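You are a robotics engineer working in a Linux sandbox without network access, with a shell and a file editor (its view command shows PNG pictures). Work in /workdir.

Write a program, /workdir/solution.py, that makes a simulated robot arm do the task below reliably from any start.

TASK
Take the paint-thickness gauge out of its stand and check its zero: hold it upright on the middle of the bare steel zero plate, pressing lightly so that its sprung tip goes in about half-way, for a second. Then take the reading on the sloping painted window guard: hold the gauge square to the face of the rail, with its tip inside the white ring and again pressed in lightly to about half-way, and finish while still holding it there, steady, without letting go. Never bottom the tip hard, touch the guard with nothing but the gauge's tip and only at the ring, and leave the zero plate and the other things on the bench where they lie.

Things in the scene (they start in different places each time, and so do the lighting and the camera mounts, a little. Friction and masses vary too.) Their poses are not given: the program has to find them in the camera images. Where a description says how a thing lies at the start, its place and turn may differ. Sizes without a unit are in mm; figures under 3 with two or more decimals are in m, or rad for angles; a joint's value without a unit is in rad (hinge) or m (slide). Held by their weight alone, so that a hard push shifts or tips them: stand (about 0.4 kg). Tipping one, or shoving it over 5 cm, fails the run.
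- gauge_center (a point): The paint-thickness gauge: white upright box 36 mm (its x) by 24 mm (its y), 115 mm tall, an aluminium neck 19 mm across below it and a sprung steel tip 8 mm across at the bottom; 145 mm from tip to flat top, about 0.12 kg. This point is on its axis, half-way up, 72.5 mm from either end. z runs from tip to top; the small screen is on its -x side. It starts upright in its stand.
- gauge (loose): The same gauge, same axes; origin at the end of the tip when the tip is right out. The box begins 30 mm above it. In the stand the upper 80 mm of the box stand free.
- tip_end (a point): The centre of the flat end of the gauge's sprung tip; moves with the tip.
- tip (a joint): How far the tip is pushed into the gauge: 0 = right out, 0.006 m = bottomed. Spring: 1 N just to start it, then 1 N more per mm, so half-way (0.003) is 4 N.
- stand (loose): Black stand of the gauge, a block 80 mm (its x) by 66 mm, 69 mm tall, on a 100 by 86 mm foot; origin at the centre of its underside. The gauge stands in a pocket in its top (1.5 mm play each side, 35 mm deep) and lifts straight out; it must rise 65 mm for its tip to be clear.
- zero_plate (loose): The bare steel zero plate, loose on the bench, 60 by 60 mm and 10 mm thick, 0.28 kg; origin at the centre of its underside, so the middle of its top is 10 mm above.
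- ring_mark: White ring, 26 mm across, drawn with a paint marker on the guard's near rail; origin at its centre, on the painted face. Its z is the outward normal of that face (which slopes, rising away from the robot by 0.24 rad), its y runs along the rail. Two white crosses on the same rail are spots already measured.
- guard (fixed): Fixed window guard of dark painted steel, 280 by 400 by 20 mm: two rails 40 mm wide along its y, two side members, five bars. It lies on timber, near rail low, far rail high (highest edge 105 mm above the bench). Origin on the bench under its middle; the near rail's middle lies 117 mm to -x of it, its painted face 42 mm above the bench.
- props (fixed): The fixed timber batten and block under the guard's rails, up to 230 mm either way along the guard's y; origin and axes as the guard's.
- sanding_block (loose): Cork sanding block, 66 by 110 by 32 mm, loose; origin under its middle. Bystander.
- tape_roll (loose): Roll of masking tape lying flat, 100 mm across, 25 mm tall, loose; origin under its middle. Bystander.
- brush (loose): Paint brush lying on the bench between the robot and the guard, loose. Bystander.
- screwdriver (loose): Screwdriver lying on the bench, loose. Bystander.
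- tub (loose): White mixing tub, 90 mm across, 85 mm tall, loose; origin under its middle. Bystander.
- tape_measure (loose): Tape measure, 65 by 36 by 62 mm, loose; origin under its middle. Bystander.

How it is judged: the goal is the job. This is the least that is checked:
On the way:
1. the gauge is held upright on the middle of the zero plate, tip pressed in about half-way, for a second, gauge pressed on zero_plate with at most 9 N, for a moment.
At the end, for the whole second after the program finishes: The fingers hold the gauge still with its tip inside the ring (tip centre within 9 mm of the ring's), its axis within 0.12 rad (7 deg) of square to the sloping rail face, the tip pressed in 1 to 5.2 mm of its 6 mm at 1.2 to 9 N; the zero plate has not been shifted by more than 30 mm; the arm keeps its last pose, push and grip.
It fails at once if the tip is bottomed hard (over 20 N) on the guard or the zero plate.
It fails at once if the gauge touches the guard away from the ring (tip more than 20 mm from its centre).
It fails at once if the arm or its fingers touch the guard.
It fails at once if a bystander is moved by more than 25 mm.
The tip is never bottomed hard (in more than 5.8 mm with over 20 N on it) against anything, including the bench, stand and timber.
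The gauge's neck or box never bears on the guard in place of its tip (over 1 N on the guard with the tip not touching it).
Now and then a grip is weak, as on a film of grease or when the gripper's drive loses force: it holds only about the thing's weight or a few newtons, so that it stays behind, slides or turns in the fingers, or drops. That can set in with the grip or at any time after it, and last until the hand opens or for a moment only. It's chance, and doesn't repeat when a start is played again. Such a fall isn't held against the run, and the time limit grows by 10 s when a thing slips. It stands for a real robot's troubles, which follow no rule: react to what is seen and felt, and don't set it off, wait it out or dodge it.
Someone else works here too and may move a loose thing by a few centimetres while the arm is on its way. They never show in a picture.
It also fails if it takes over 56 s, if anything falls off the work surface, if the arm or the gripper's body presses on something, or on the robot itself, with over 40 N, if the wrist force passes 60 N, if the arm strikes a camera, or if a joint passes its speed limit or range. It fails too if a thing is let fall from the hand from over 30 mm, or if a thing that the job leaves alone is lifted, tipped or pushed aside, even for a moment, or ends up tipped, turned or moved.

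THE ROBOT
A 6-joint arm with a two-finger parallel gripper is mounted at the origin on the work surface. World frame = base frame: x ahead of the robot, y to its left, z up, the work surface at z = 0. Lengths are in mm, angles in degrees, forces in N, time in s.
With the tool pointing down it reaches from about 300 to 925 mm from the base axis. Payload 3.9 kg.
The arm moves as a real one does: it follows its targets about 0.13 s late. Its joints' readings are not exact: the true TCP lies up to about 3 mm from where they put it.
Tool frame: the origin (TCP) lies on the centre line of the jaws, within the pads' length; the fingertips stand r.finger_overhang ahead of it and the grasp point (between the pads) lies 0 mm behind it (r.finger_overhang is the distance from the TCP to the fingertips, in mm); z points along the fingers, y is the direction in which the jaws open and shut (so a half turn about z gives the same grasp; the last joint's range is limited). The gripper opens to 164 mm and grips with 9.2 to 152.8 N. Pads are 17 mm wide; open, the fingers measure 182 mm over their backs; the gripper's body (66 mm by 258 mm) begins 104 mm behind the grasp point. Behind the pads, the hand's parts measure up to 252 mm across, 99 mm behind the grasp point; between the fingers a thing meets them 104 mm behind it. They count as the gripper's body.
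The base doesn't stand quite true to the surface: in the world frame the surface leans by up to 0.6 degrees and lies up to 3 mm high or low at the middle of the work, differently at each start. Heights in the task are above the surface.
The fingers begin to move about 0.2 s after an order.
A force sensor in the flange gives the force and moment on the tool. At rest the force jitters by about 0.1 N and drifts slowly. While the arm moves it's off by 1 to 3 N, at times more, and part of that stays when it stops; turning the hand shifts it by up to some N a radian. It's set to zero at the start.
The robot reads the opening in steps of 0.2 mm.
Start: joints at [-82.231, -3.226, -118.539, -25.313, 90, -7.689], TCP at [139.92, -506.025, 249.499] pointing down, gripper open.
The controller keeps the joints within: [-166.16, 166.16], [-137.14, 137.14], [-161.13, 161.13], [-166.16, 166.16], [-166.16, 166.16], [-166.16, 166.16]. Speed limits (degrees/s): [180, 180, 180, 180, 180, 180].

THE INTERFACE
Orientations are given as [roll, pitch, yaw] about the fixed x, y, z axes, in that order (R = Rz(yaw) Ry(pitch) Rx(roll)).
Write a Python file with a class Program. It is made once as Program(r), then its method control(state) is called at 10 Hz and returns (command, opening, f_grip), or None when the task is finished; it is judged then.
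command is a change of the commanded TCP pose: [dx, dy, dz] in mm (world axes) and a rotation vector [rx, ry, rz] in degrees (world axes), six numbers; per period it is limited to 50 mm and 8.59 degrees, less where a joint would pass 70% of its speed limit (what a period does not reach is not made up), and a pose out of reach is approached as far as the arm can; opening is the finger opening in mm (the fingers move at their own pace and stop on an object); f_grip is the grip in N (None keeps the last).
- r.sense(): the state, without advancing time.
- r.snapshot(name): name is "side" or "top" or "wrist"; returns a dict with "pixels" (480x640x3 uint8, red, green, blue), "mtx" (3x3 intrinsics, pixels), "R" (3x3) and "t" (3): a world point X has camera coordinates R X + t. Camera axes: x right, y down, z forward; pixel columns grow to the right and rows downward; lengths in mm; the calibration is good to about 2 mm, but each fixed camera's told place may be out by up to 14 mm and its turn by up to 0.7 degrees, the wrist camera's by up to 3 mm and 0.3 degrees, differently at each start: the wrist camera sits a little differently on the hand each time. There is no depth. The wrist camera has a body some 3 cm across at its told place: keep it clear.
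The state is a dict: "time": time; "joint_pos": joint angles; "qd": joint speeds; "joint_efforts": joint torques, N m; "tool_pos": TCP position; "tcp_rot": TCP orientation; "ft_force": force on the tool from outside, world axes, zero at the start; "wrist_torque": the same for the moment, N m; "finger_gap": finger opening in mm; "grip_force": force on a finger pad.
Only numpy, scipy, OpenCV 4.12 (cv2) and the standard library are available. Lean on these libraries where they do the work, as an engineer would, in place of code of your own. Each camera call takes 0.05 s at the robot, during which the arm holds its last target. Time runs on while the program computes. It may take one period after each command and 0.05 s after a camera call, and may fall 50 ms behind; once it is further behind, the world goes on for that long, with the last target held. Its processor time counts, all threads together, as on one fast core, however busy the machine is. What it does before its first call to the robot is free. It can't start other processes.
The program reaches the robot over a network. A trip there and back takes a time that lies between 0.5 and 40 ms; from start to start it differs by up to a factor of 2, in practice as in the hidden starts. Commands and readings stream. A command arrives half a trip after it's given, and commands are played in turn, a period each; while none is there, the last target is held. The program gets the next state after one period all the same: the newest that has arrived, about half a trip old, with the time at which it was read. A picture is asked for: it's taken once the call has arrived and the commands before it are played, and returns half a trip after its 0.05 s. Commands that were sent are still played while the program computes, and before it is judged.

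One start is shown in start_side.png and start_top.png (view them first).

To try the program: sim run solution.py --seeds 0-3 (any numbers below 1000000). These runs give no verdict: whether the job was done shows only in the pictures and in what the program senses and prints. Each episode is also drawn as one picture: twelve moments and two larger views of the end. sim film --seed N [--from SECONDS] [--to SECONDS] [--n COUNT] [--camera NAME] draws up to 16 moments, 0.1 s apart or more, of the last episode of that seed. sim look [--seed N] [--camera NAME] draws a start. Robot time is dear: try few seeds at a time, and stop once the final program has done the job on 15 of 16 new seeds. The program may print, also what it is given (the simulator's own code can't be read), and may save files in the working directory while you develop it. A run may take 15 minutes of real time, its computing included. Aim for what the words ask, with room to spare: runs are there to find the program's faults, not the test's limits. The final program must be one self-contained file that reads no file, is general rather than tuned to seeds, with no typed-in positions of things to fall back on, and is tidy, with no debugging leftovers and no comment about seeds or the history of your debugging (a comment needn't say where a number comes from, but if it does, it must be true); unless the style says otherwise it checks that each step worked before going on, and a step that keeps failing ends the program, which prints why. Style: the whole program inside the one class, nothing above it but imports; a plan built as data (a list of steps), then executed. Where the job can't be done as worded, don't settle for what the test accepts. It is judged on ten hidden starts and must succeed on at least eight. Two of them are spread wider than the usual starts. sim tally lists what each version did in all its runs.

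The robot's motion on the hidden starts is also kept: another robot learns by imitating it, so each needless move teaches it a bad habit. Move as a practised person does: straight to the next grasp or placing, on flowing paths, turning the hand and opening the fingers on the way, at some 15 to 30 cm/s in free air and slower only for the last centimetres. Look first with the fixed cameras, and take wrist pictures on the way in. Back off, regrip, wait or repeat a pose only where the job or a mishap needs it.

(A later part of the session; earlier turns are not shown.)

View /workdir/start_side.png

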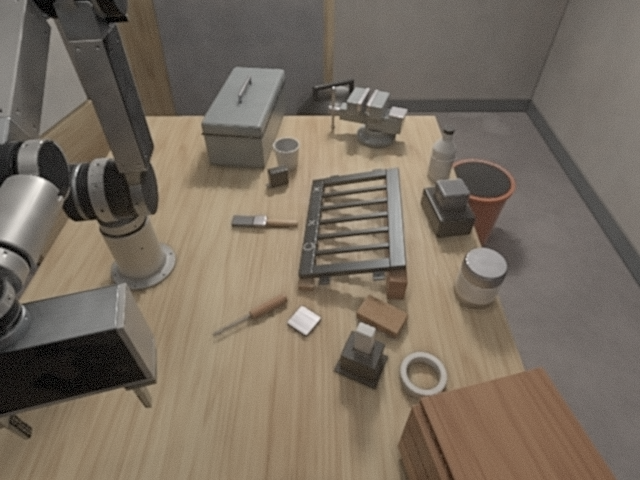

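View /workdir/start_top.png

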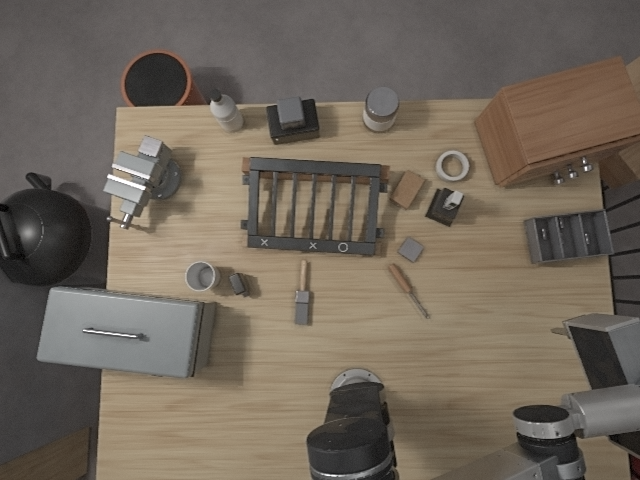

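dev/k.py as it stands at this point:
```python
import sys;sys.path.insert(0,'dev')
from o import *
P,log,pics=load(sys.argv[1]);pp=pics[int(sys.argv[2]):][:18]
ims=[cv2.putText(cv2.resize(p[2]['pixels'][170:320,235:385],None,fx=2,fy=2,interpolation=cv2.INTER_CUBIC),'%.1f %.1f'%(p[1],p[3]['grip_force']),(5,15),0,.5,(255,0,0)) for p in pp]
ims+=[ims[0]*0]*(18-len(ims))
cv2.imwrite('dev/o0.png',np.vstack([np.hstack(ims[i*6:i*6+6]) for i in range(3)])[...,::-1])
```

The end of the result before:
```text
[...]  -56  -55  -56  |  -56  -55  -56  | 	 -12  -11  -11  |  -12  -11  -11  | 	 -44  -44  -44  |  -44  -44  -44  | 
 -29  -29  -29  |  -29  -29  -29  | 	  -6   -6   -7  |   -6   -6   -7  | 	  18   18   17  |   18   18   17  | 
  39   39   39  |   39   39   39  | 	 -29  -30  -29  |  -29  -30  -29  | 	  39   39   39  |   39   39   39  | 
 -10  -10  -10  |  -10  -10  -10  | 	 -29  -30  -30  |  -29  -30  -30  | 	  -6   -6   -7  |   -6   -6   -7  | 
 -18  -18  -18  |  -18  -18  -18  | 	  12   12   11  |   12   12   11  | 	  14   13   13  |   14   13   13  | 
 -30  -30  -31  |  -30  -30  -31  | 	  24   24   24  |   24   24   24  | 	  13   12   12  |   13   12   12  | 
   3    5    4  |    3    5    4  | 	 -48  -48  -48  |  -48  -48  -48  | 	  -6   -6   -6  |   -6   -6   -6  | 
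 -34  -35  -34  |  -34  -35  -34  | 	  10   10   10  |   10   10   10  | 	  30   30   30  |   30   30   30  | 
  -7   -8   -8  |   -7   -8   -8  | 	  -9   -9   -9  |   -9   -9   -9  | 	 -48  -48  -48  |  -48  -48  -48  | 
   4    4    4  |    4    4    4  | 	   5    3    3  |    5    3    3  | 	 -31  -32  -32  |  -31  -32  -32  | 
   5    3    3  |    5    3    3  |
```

```bash
cd /workdir; sim run solution.py --seeds 100-115 | grep -v "printed" | cut -c1-150 | tee out3.txt | grep -v drawn
```

```text
seed 100: ran (14.64 s, 0.15 s of it while the program computed)
  peaks (forces smoothed over 0.04 s; joint_speed as a share of its limit): {'wrist_N': 3.89, 'joint_speed': 0.24}
    Pressed with 3.9 N, 3.0 mm in.
    Pressed with 3.8 N, 3.0 mm in.
    Holding the gauge on the ring.
seed 101: ran (16.26 s, 0.15 s of it while the program computed)
  peaks (forces smoothed over 0.04 s; joint_speed as a share of its limit): {'wrist_N': 3.9, 'joint_speed': 0.2}
    Pressed with 3.9 N, 3.3 mm in.
    Pressed with 4.7 N, 3.2 mm in.
    Holding the gauge on the ring.
seed 102: ran (14.48 s, 0.16 s of it while the program computed)
  peaks (forces smoothed over 0.04 s; joint_speed as a share of its limit): {'wrist_N': 3.95, 'joint_speed': 0.23}
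    Pressed with 4.3 N, 2.7 mm in.
    Pressed with 4.6 N, 3.2 mm in.
    Holding the gauge on the ring.
seed 103: ran (15.04 s, 0.15 s of it while the program computed)
  peaks (forces smoothed over 0.04 s; joint_speed as a share of its limit): {'wrist_N': 3.86, 'joint_speed': 0.25}
    Pressed with 4.3 N, 3.3 mm in.
    Pressed with 4.4 N, 3.3 mm in.
    Holding the gauge on the ring.
seed 104: ran (16.51 s, 0.16 s of it while the program computed)
  peaks (forces smoothed over 0.04 s; joint_speed as a share of its limit): {'wrist_N': 4.05, 'joint_speed': 0.24}
    Pressed with 4.4 N, 3.2 mm in.
    Pressed with 4.3 N, 3.2 mm in.
    Holding the gauge on the ring.
seed 105: ran (14.52 s, 0.16 s of it while the program computed)
  peaks (forces smoothed over 0.04 s; joint_speed as a share of its limit): {'wrist_N': 4.55, 'joint_speed': 0.2}
    Pressed with 4.2 N, 3.2 mm in.
    Pressed with 3.7 N, 3.2 mm in.
    Holding the gauge on the ring.
seed 106: ran (14.89 s, 0.16 s of it while the program computed)
  peaks (forces smoothed over 0.04 s; joint_speed as a share of its limit): {'wrist_N': 4.08, 'joint_speed': 0.22}
    Pressed with 4.1 N, 3.0 mm in.
    Pressed with 3.6 N, 3.0 mm in.
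    Holding the gauge on the ring.
seed 107: ran (17.35 s, 0.17 s of it while the program computed)
  peaks (forces smoothed over 0.04 s; joint_speed as a share of its limit): {'wrist_N': 4.21, 'joint_speed': 0.23}
    Pressed with 4.0 N, 3.3 mm in.
    Pressed with 4.1 N, 3.2 mm in.
    Holding the gauge on the ring.
seed 108: ran (15.15 s, 0.16 s of it while the program computed)
  peaks (forces smoothed over 0.04 s; joint_speed as a share of its limit): {'wrist_N': 3.93, 'joint_speed': 0.22}
    Pressed with 4.2 N, 3.3 mm in.
    Pressed with 4.6 N, 3.2 mm in.
    Holding the gauge on the ring.
seed 109: ran (16.97 s, 0.17 s of it while the program computed)
  peaks (forces smoothed over 0.04 s; joint_speed as a share of its limit): {'wrist_N': 4.26, 'joint_speed': 0.43}
    3.5 s, take_gauge: gauge slips in the stand
    Pressed with 4.8 N, 3.3 mm in.
    Pressed with 3.9 N, 3.3 mm in.
    Holding the gauge on the ring.
seed 110: ran (14.35 s, 0.17 s of it while the program computed)
  peaks (forces smoothed over 0.04 s; joint_speed as a share of its limit): {'wrist_N': 4.08, 'joint_speed': 0.18}
    Pressed with 4.4 N, 3.2 mm in.
    Pressed with 3.9 N, 3.2 mm in.
    Holding the gauge on the ring.
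seed 111: ran (15.99 s, 0.17 s of it while the program computed)
  peaks (forces smoothed over 0.04 s; joint_speed as a share of its limit): {'wrist_N': 4.32, 'joint_speed': 0.29}
    Pressed with 3.9 N, 3.0 mm in.
    Pressed with 4.0 N, 3.0 mm in.
    Holding the gauge on the ring.
seed 112: ran (15.8 s, 0.17 s of it while the program computed)
  peaks (forces smoothed over 0.04 s; joint_speed as a share of its limit): {'wrist_N': 3.88, 'joint_speed': 0.38}
    Pressed with 4.2 N, 3.0 mm in.
    Pressed with 4.3 N, 3.0 mm in.
    Holding the gauge on the ring.
seed 113: ran (16.42 s, 0.17 s of it while the program computed)
  peaks (forces smoothed over 0.04 s; joint_speed as a share of its limit): {'wrist_N': 3.89, 'joint_speed': 0.28}
    Pressed with 4.2 N, 3.3 mm in.
    Pressed with 3.5 N, 3.2 mm in.
    Holding the gauge on the ring.
seed 114: ran (15.33 s, 0.17 s of it while the program computed)
  peaks (forces smoothed over 0.04 s; joint_speed as a share of its limit): {'wrist_N': 3.99, 'joint_speed': 0.23}
    Pressed with 3.8 N, 3.3 mm in.
    Pressed with 4.3 N, 3.2 mm in.
    Holding the gauge on the ring.
seed 115: ran (15.11 s, 0.17 s of it while the program computed)
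  peaks (forces smoothed over 0.04 s; joint_speed as a share of its limit): {'wrist_N': 4.01, 'joint_speed': 0.27}
    Pressed with 4.5 N, 3.2 mm in.
    Pressed with 4.5 N, 3.2 mm in.
    Holding the gauge on the ring.
16 run
```

```bash
cd /workdir; python3 - <<'E'
import cv2,glob,numpy as np
fs=[glob.glob(f'pics/film_*_{s}.png')[0] for s in range(100,116)]
ims=[]
for s,f in zip(range(100,116),fs):
    im=cv2.imread(f)[675:,:600][160:290,205:375]
    ims.append(cv2.putText(cv2.resize(im,None,fx=2.4,fy=2.4,interpolation=cv2.INTER_CUBIC),str(s),(5,20),0,.7,(0,0,255),2))
cv2.imwrite('dev/o0.png',np.vstack([np.hstack(ims[i*4:i*4+4]) for i in range(4)]))
E
for s in $(seq 100 115); do sim film --seed $s --from 5 --to 11 --n 7 --camera wrist; done > films.txt; python3 - <<'E'
import cv2,numpy as np
rows=[]
for l in open('/workdir/films.txt'):
    im=cv2.imread(l.split()[-1]);h=225;w=300;n=im.shape[1]//w
    rows.append(np.hstack([im[(k//n)*h+65:(k//n)*h+150,(k%n)*w+85:(k%n)*w+205] for k in range(7)]))
cv2.imwrite('/workdir/dev/o1.png',cv2.resize(np.hstack([np.vstack(rows[:8]),np.vstack(rows[8:])]),None,fx=1.15,fy=1.15,interpolation=cv2.INTER_CUBIC))
E
sim film --seed 109 --from 2.6 --to 7.1 --n 16 --camera side; sim tally | tail -5
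```

View /workdir/dev/o0.png

View /workdir/dev/o1.png

```text
picture: /workdir/pics/part_17_109.png
version 6, dev/run.py: 3 runs, on seeds 12,15-16; peak wrist force 61 N, highest fall 2 mm, largest shift of a thing to be left alone 0 mm
version 7, dev/run.py: 12 runs, on seeds 15,17-27; peak wrist force 4 N, highest fall 6 mm, largest shift of a thing to be left alone 0 mm
version 8, dev/run.py: 2 runs, on seeds 15,28; peak wrist force 4 N, highest fall 2 mm, largest shift of a thing to be left alone 0 mm
version 9, dev/run.py: 3 runs, on seeds 29-30; peak wrist force 4 N, highest fall 50 mm, largest shift of a thing to be left alone 0 mm
version 10, solution.py as it stands: 16 runs, on seeds 100-115; peak wrist force 4 N, highest fall 0 mm, largest shift of a thing to be left alone 0 mm
```

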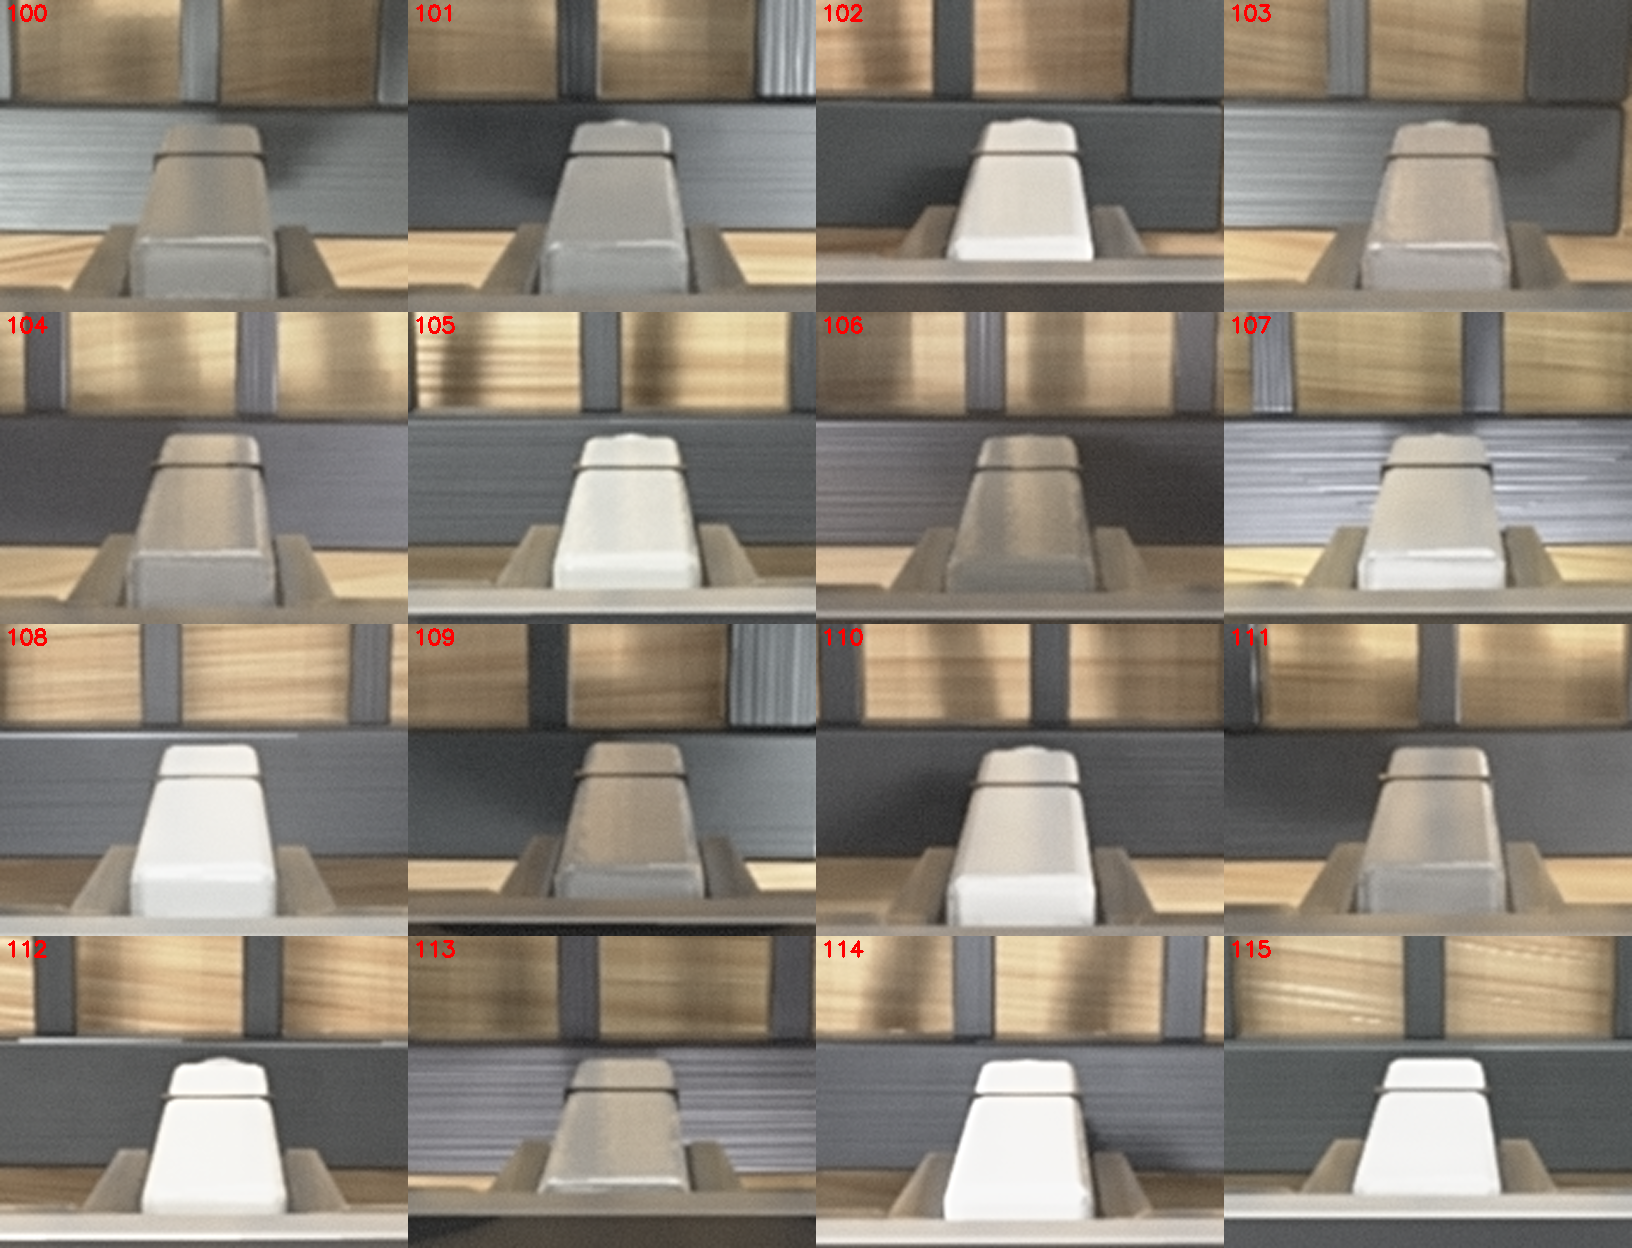

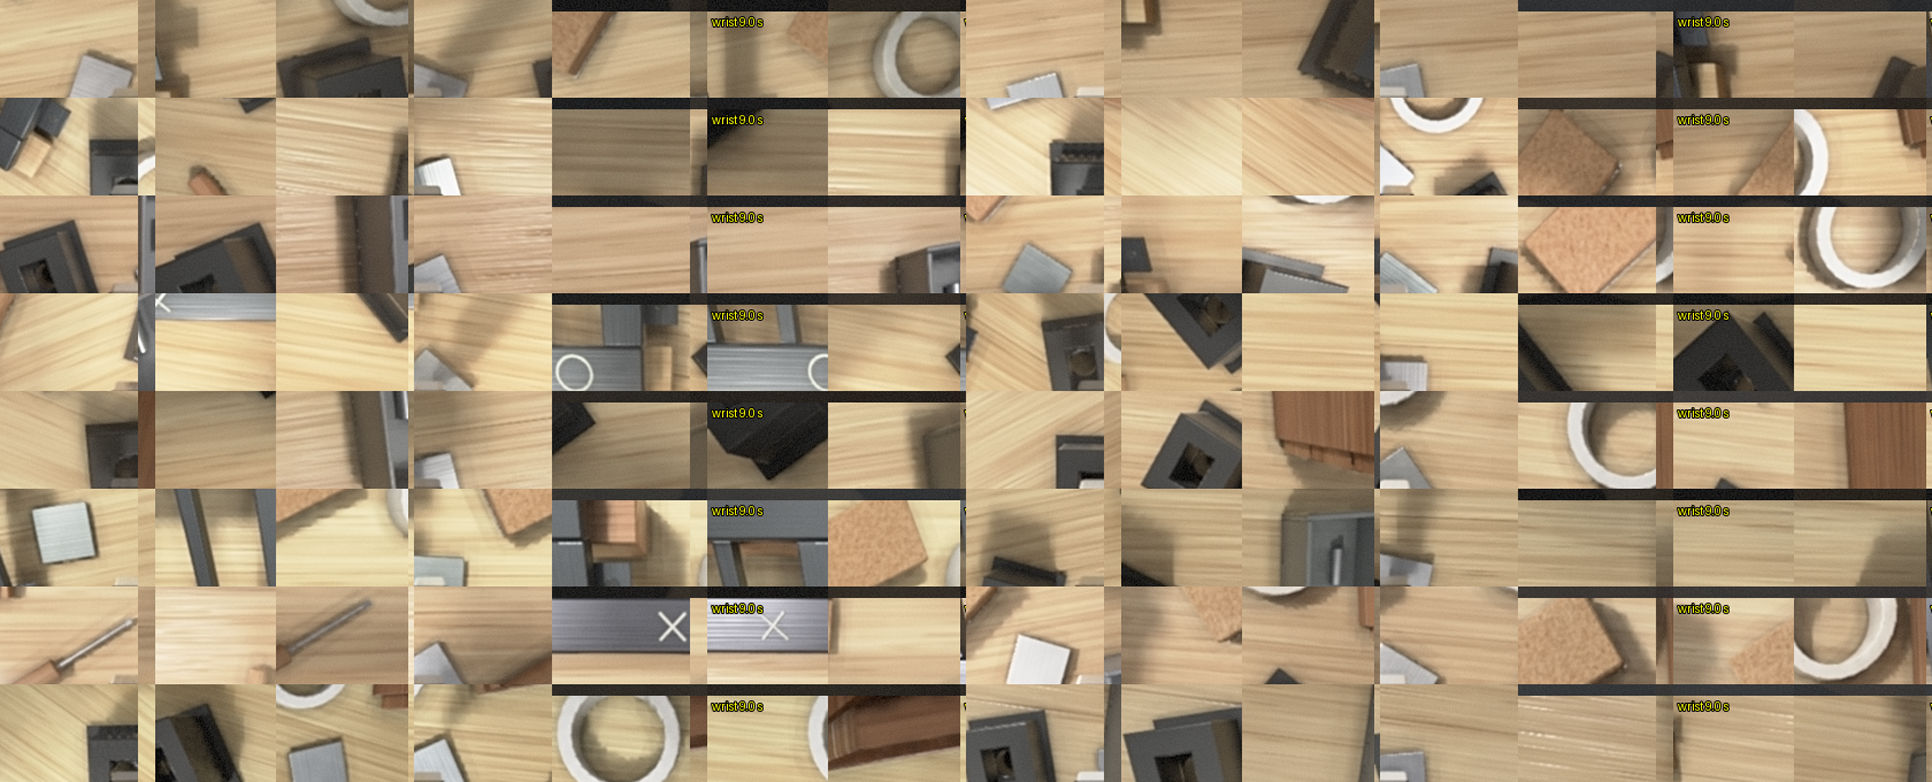

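```bash
cd /workdir; python3 - <<'E'
import cv2,numpy as np,glob
rows=[]
for l in open('/workdir/films.txt'):
    im=cv2.imread(l.split()[-1]);h=300;w=400;n=im.shape[1]//w
    rows.append(np.hstack([im[(k//n)*h+100:(k//n)*h+200,(k%n)*w+135:(k%n)*w+255] for k in range(7)]))
cv2.imwrite('/workdir/dev/o1.png',cv2.resize(np.hstack([np.vstack(rows[:8]),np.vstack(rows[8:])]),None,fx=1.15,fy=1.15,interpolation=cv2.INTER_CUBIC))
ims=[cv2.imread(glob.glob(f'pics/film_*_{s}.png')[0])[675:,:600][160:290] for s in range(100,116)]
cv2.imwrite('dev/o0.png',np.vstack([np.hstack(ims[i*2:i*2+2]) for i in range(8)]))
E
```

View /workdir/dev/o1.png

View /workdir/dev/o0.png

View /workdir/pics/part_17_109.png

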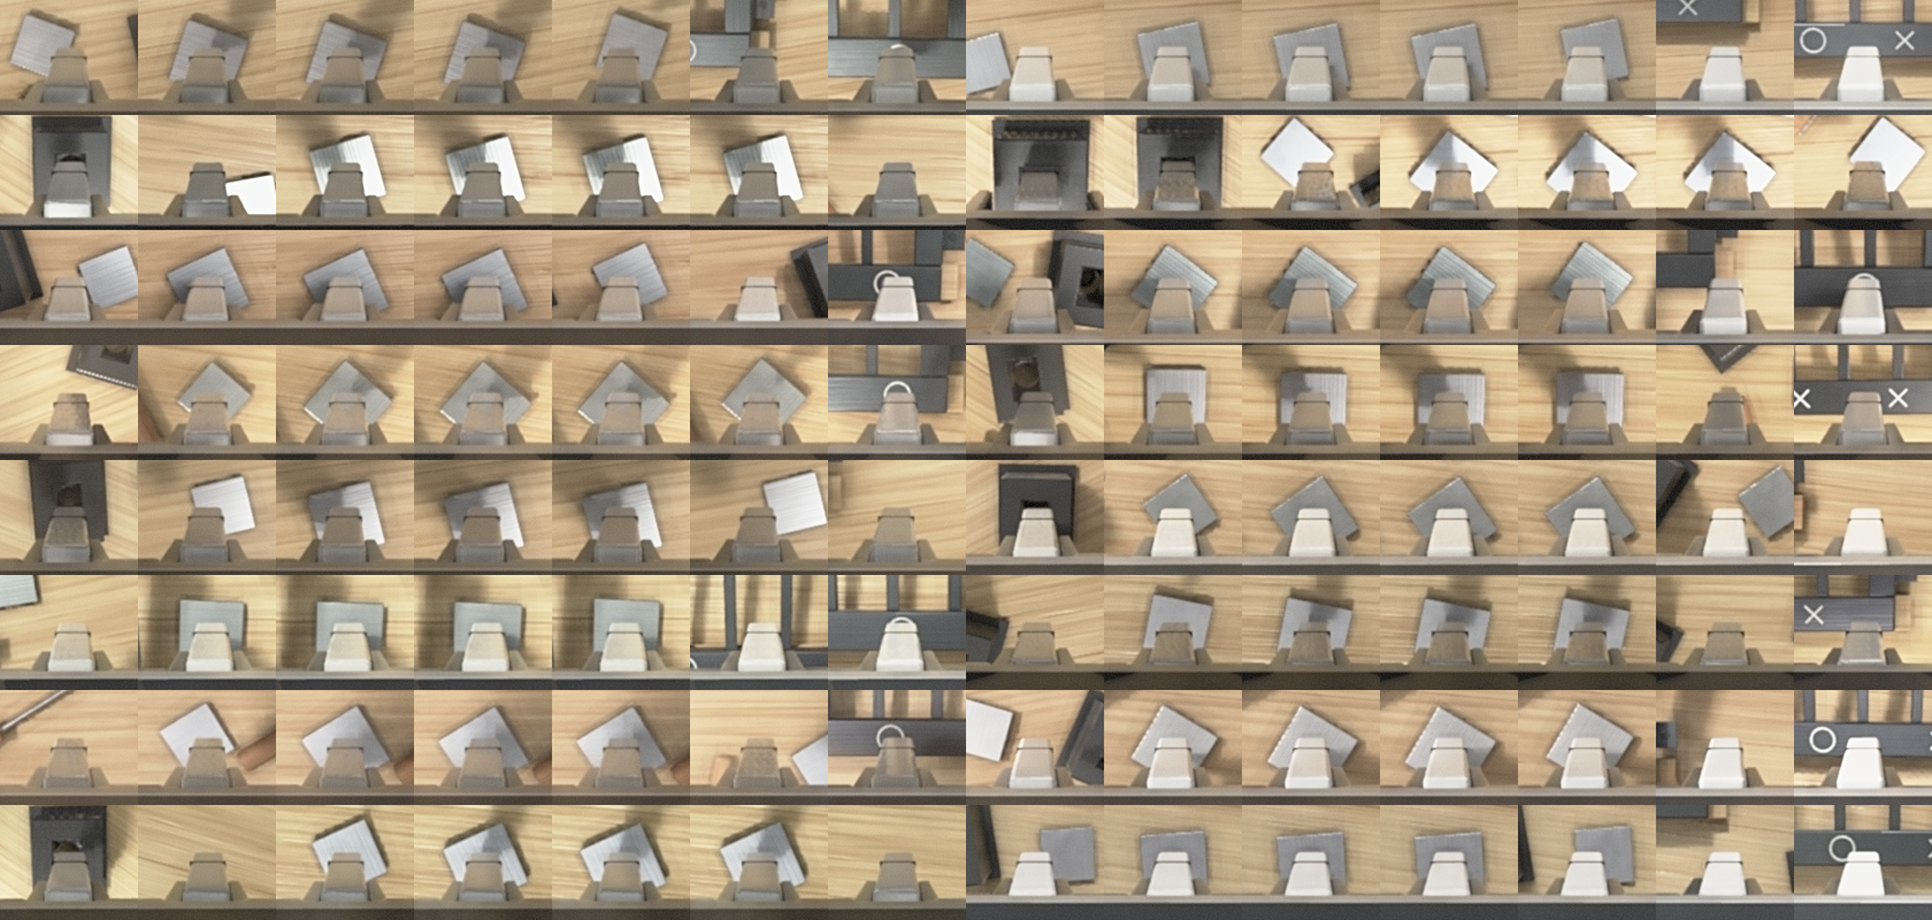

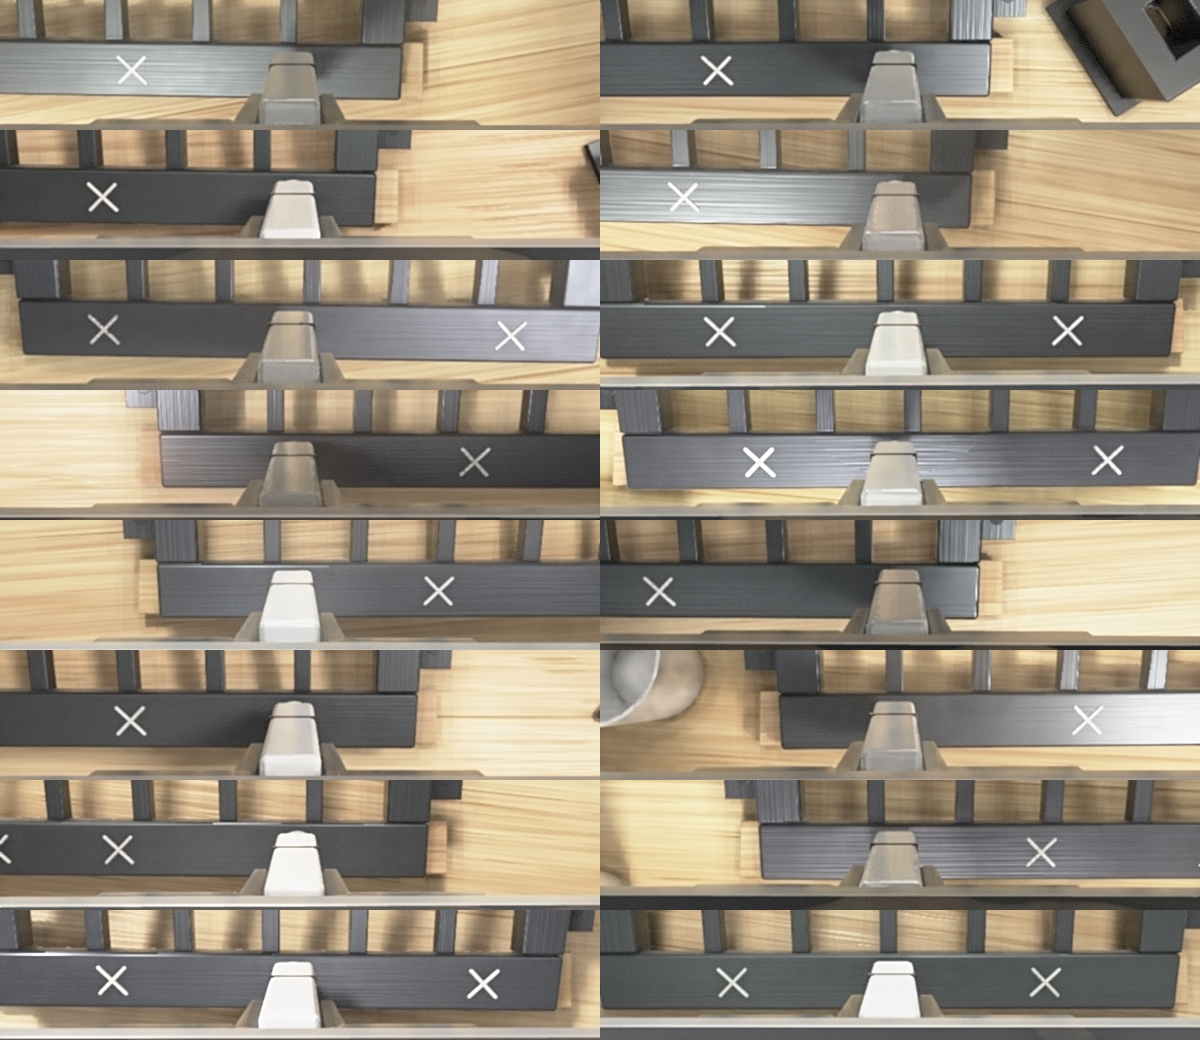

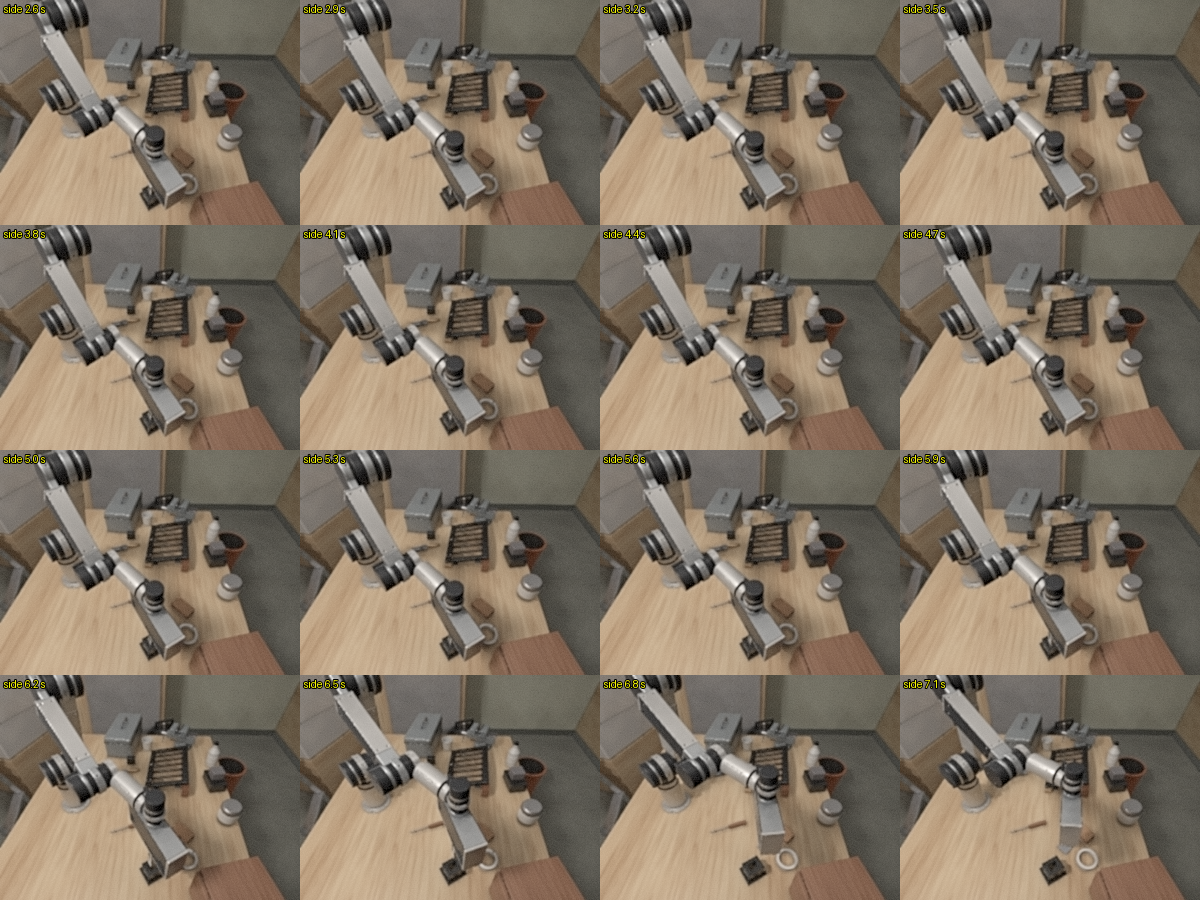

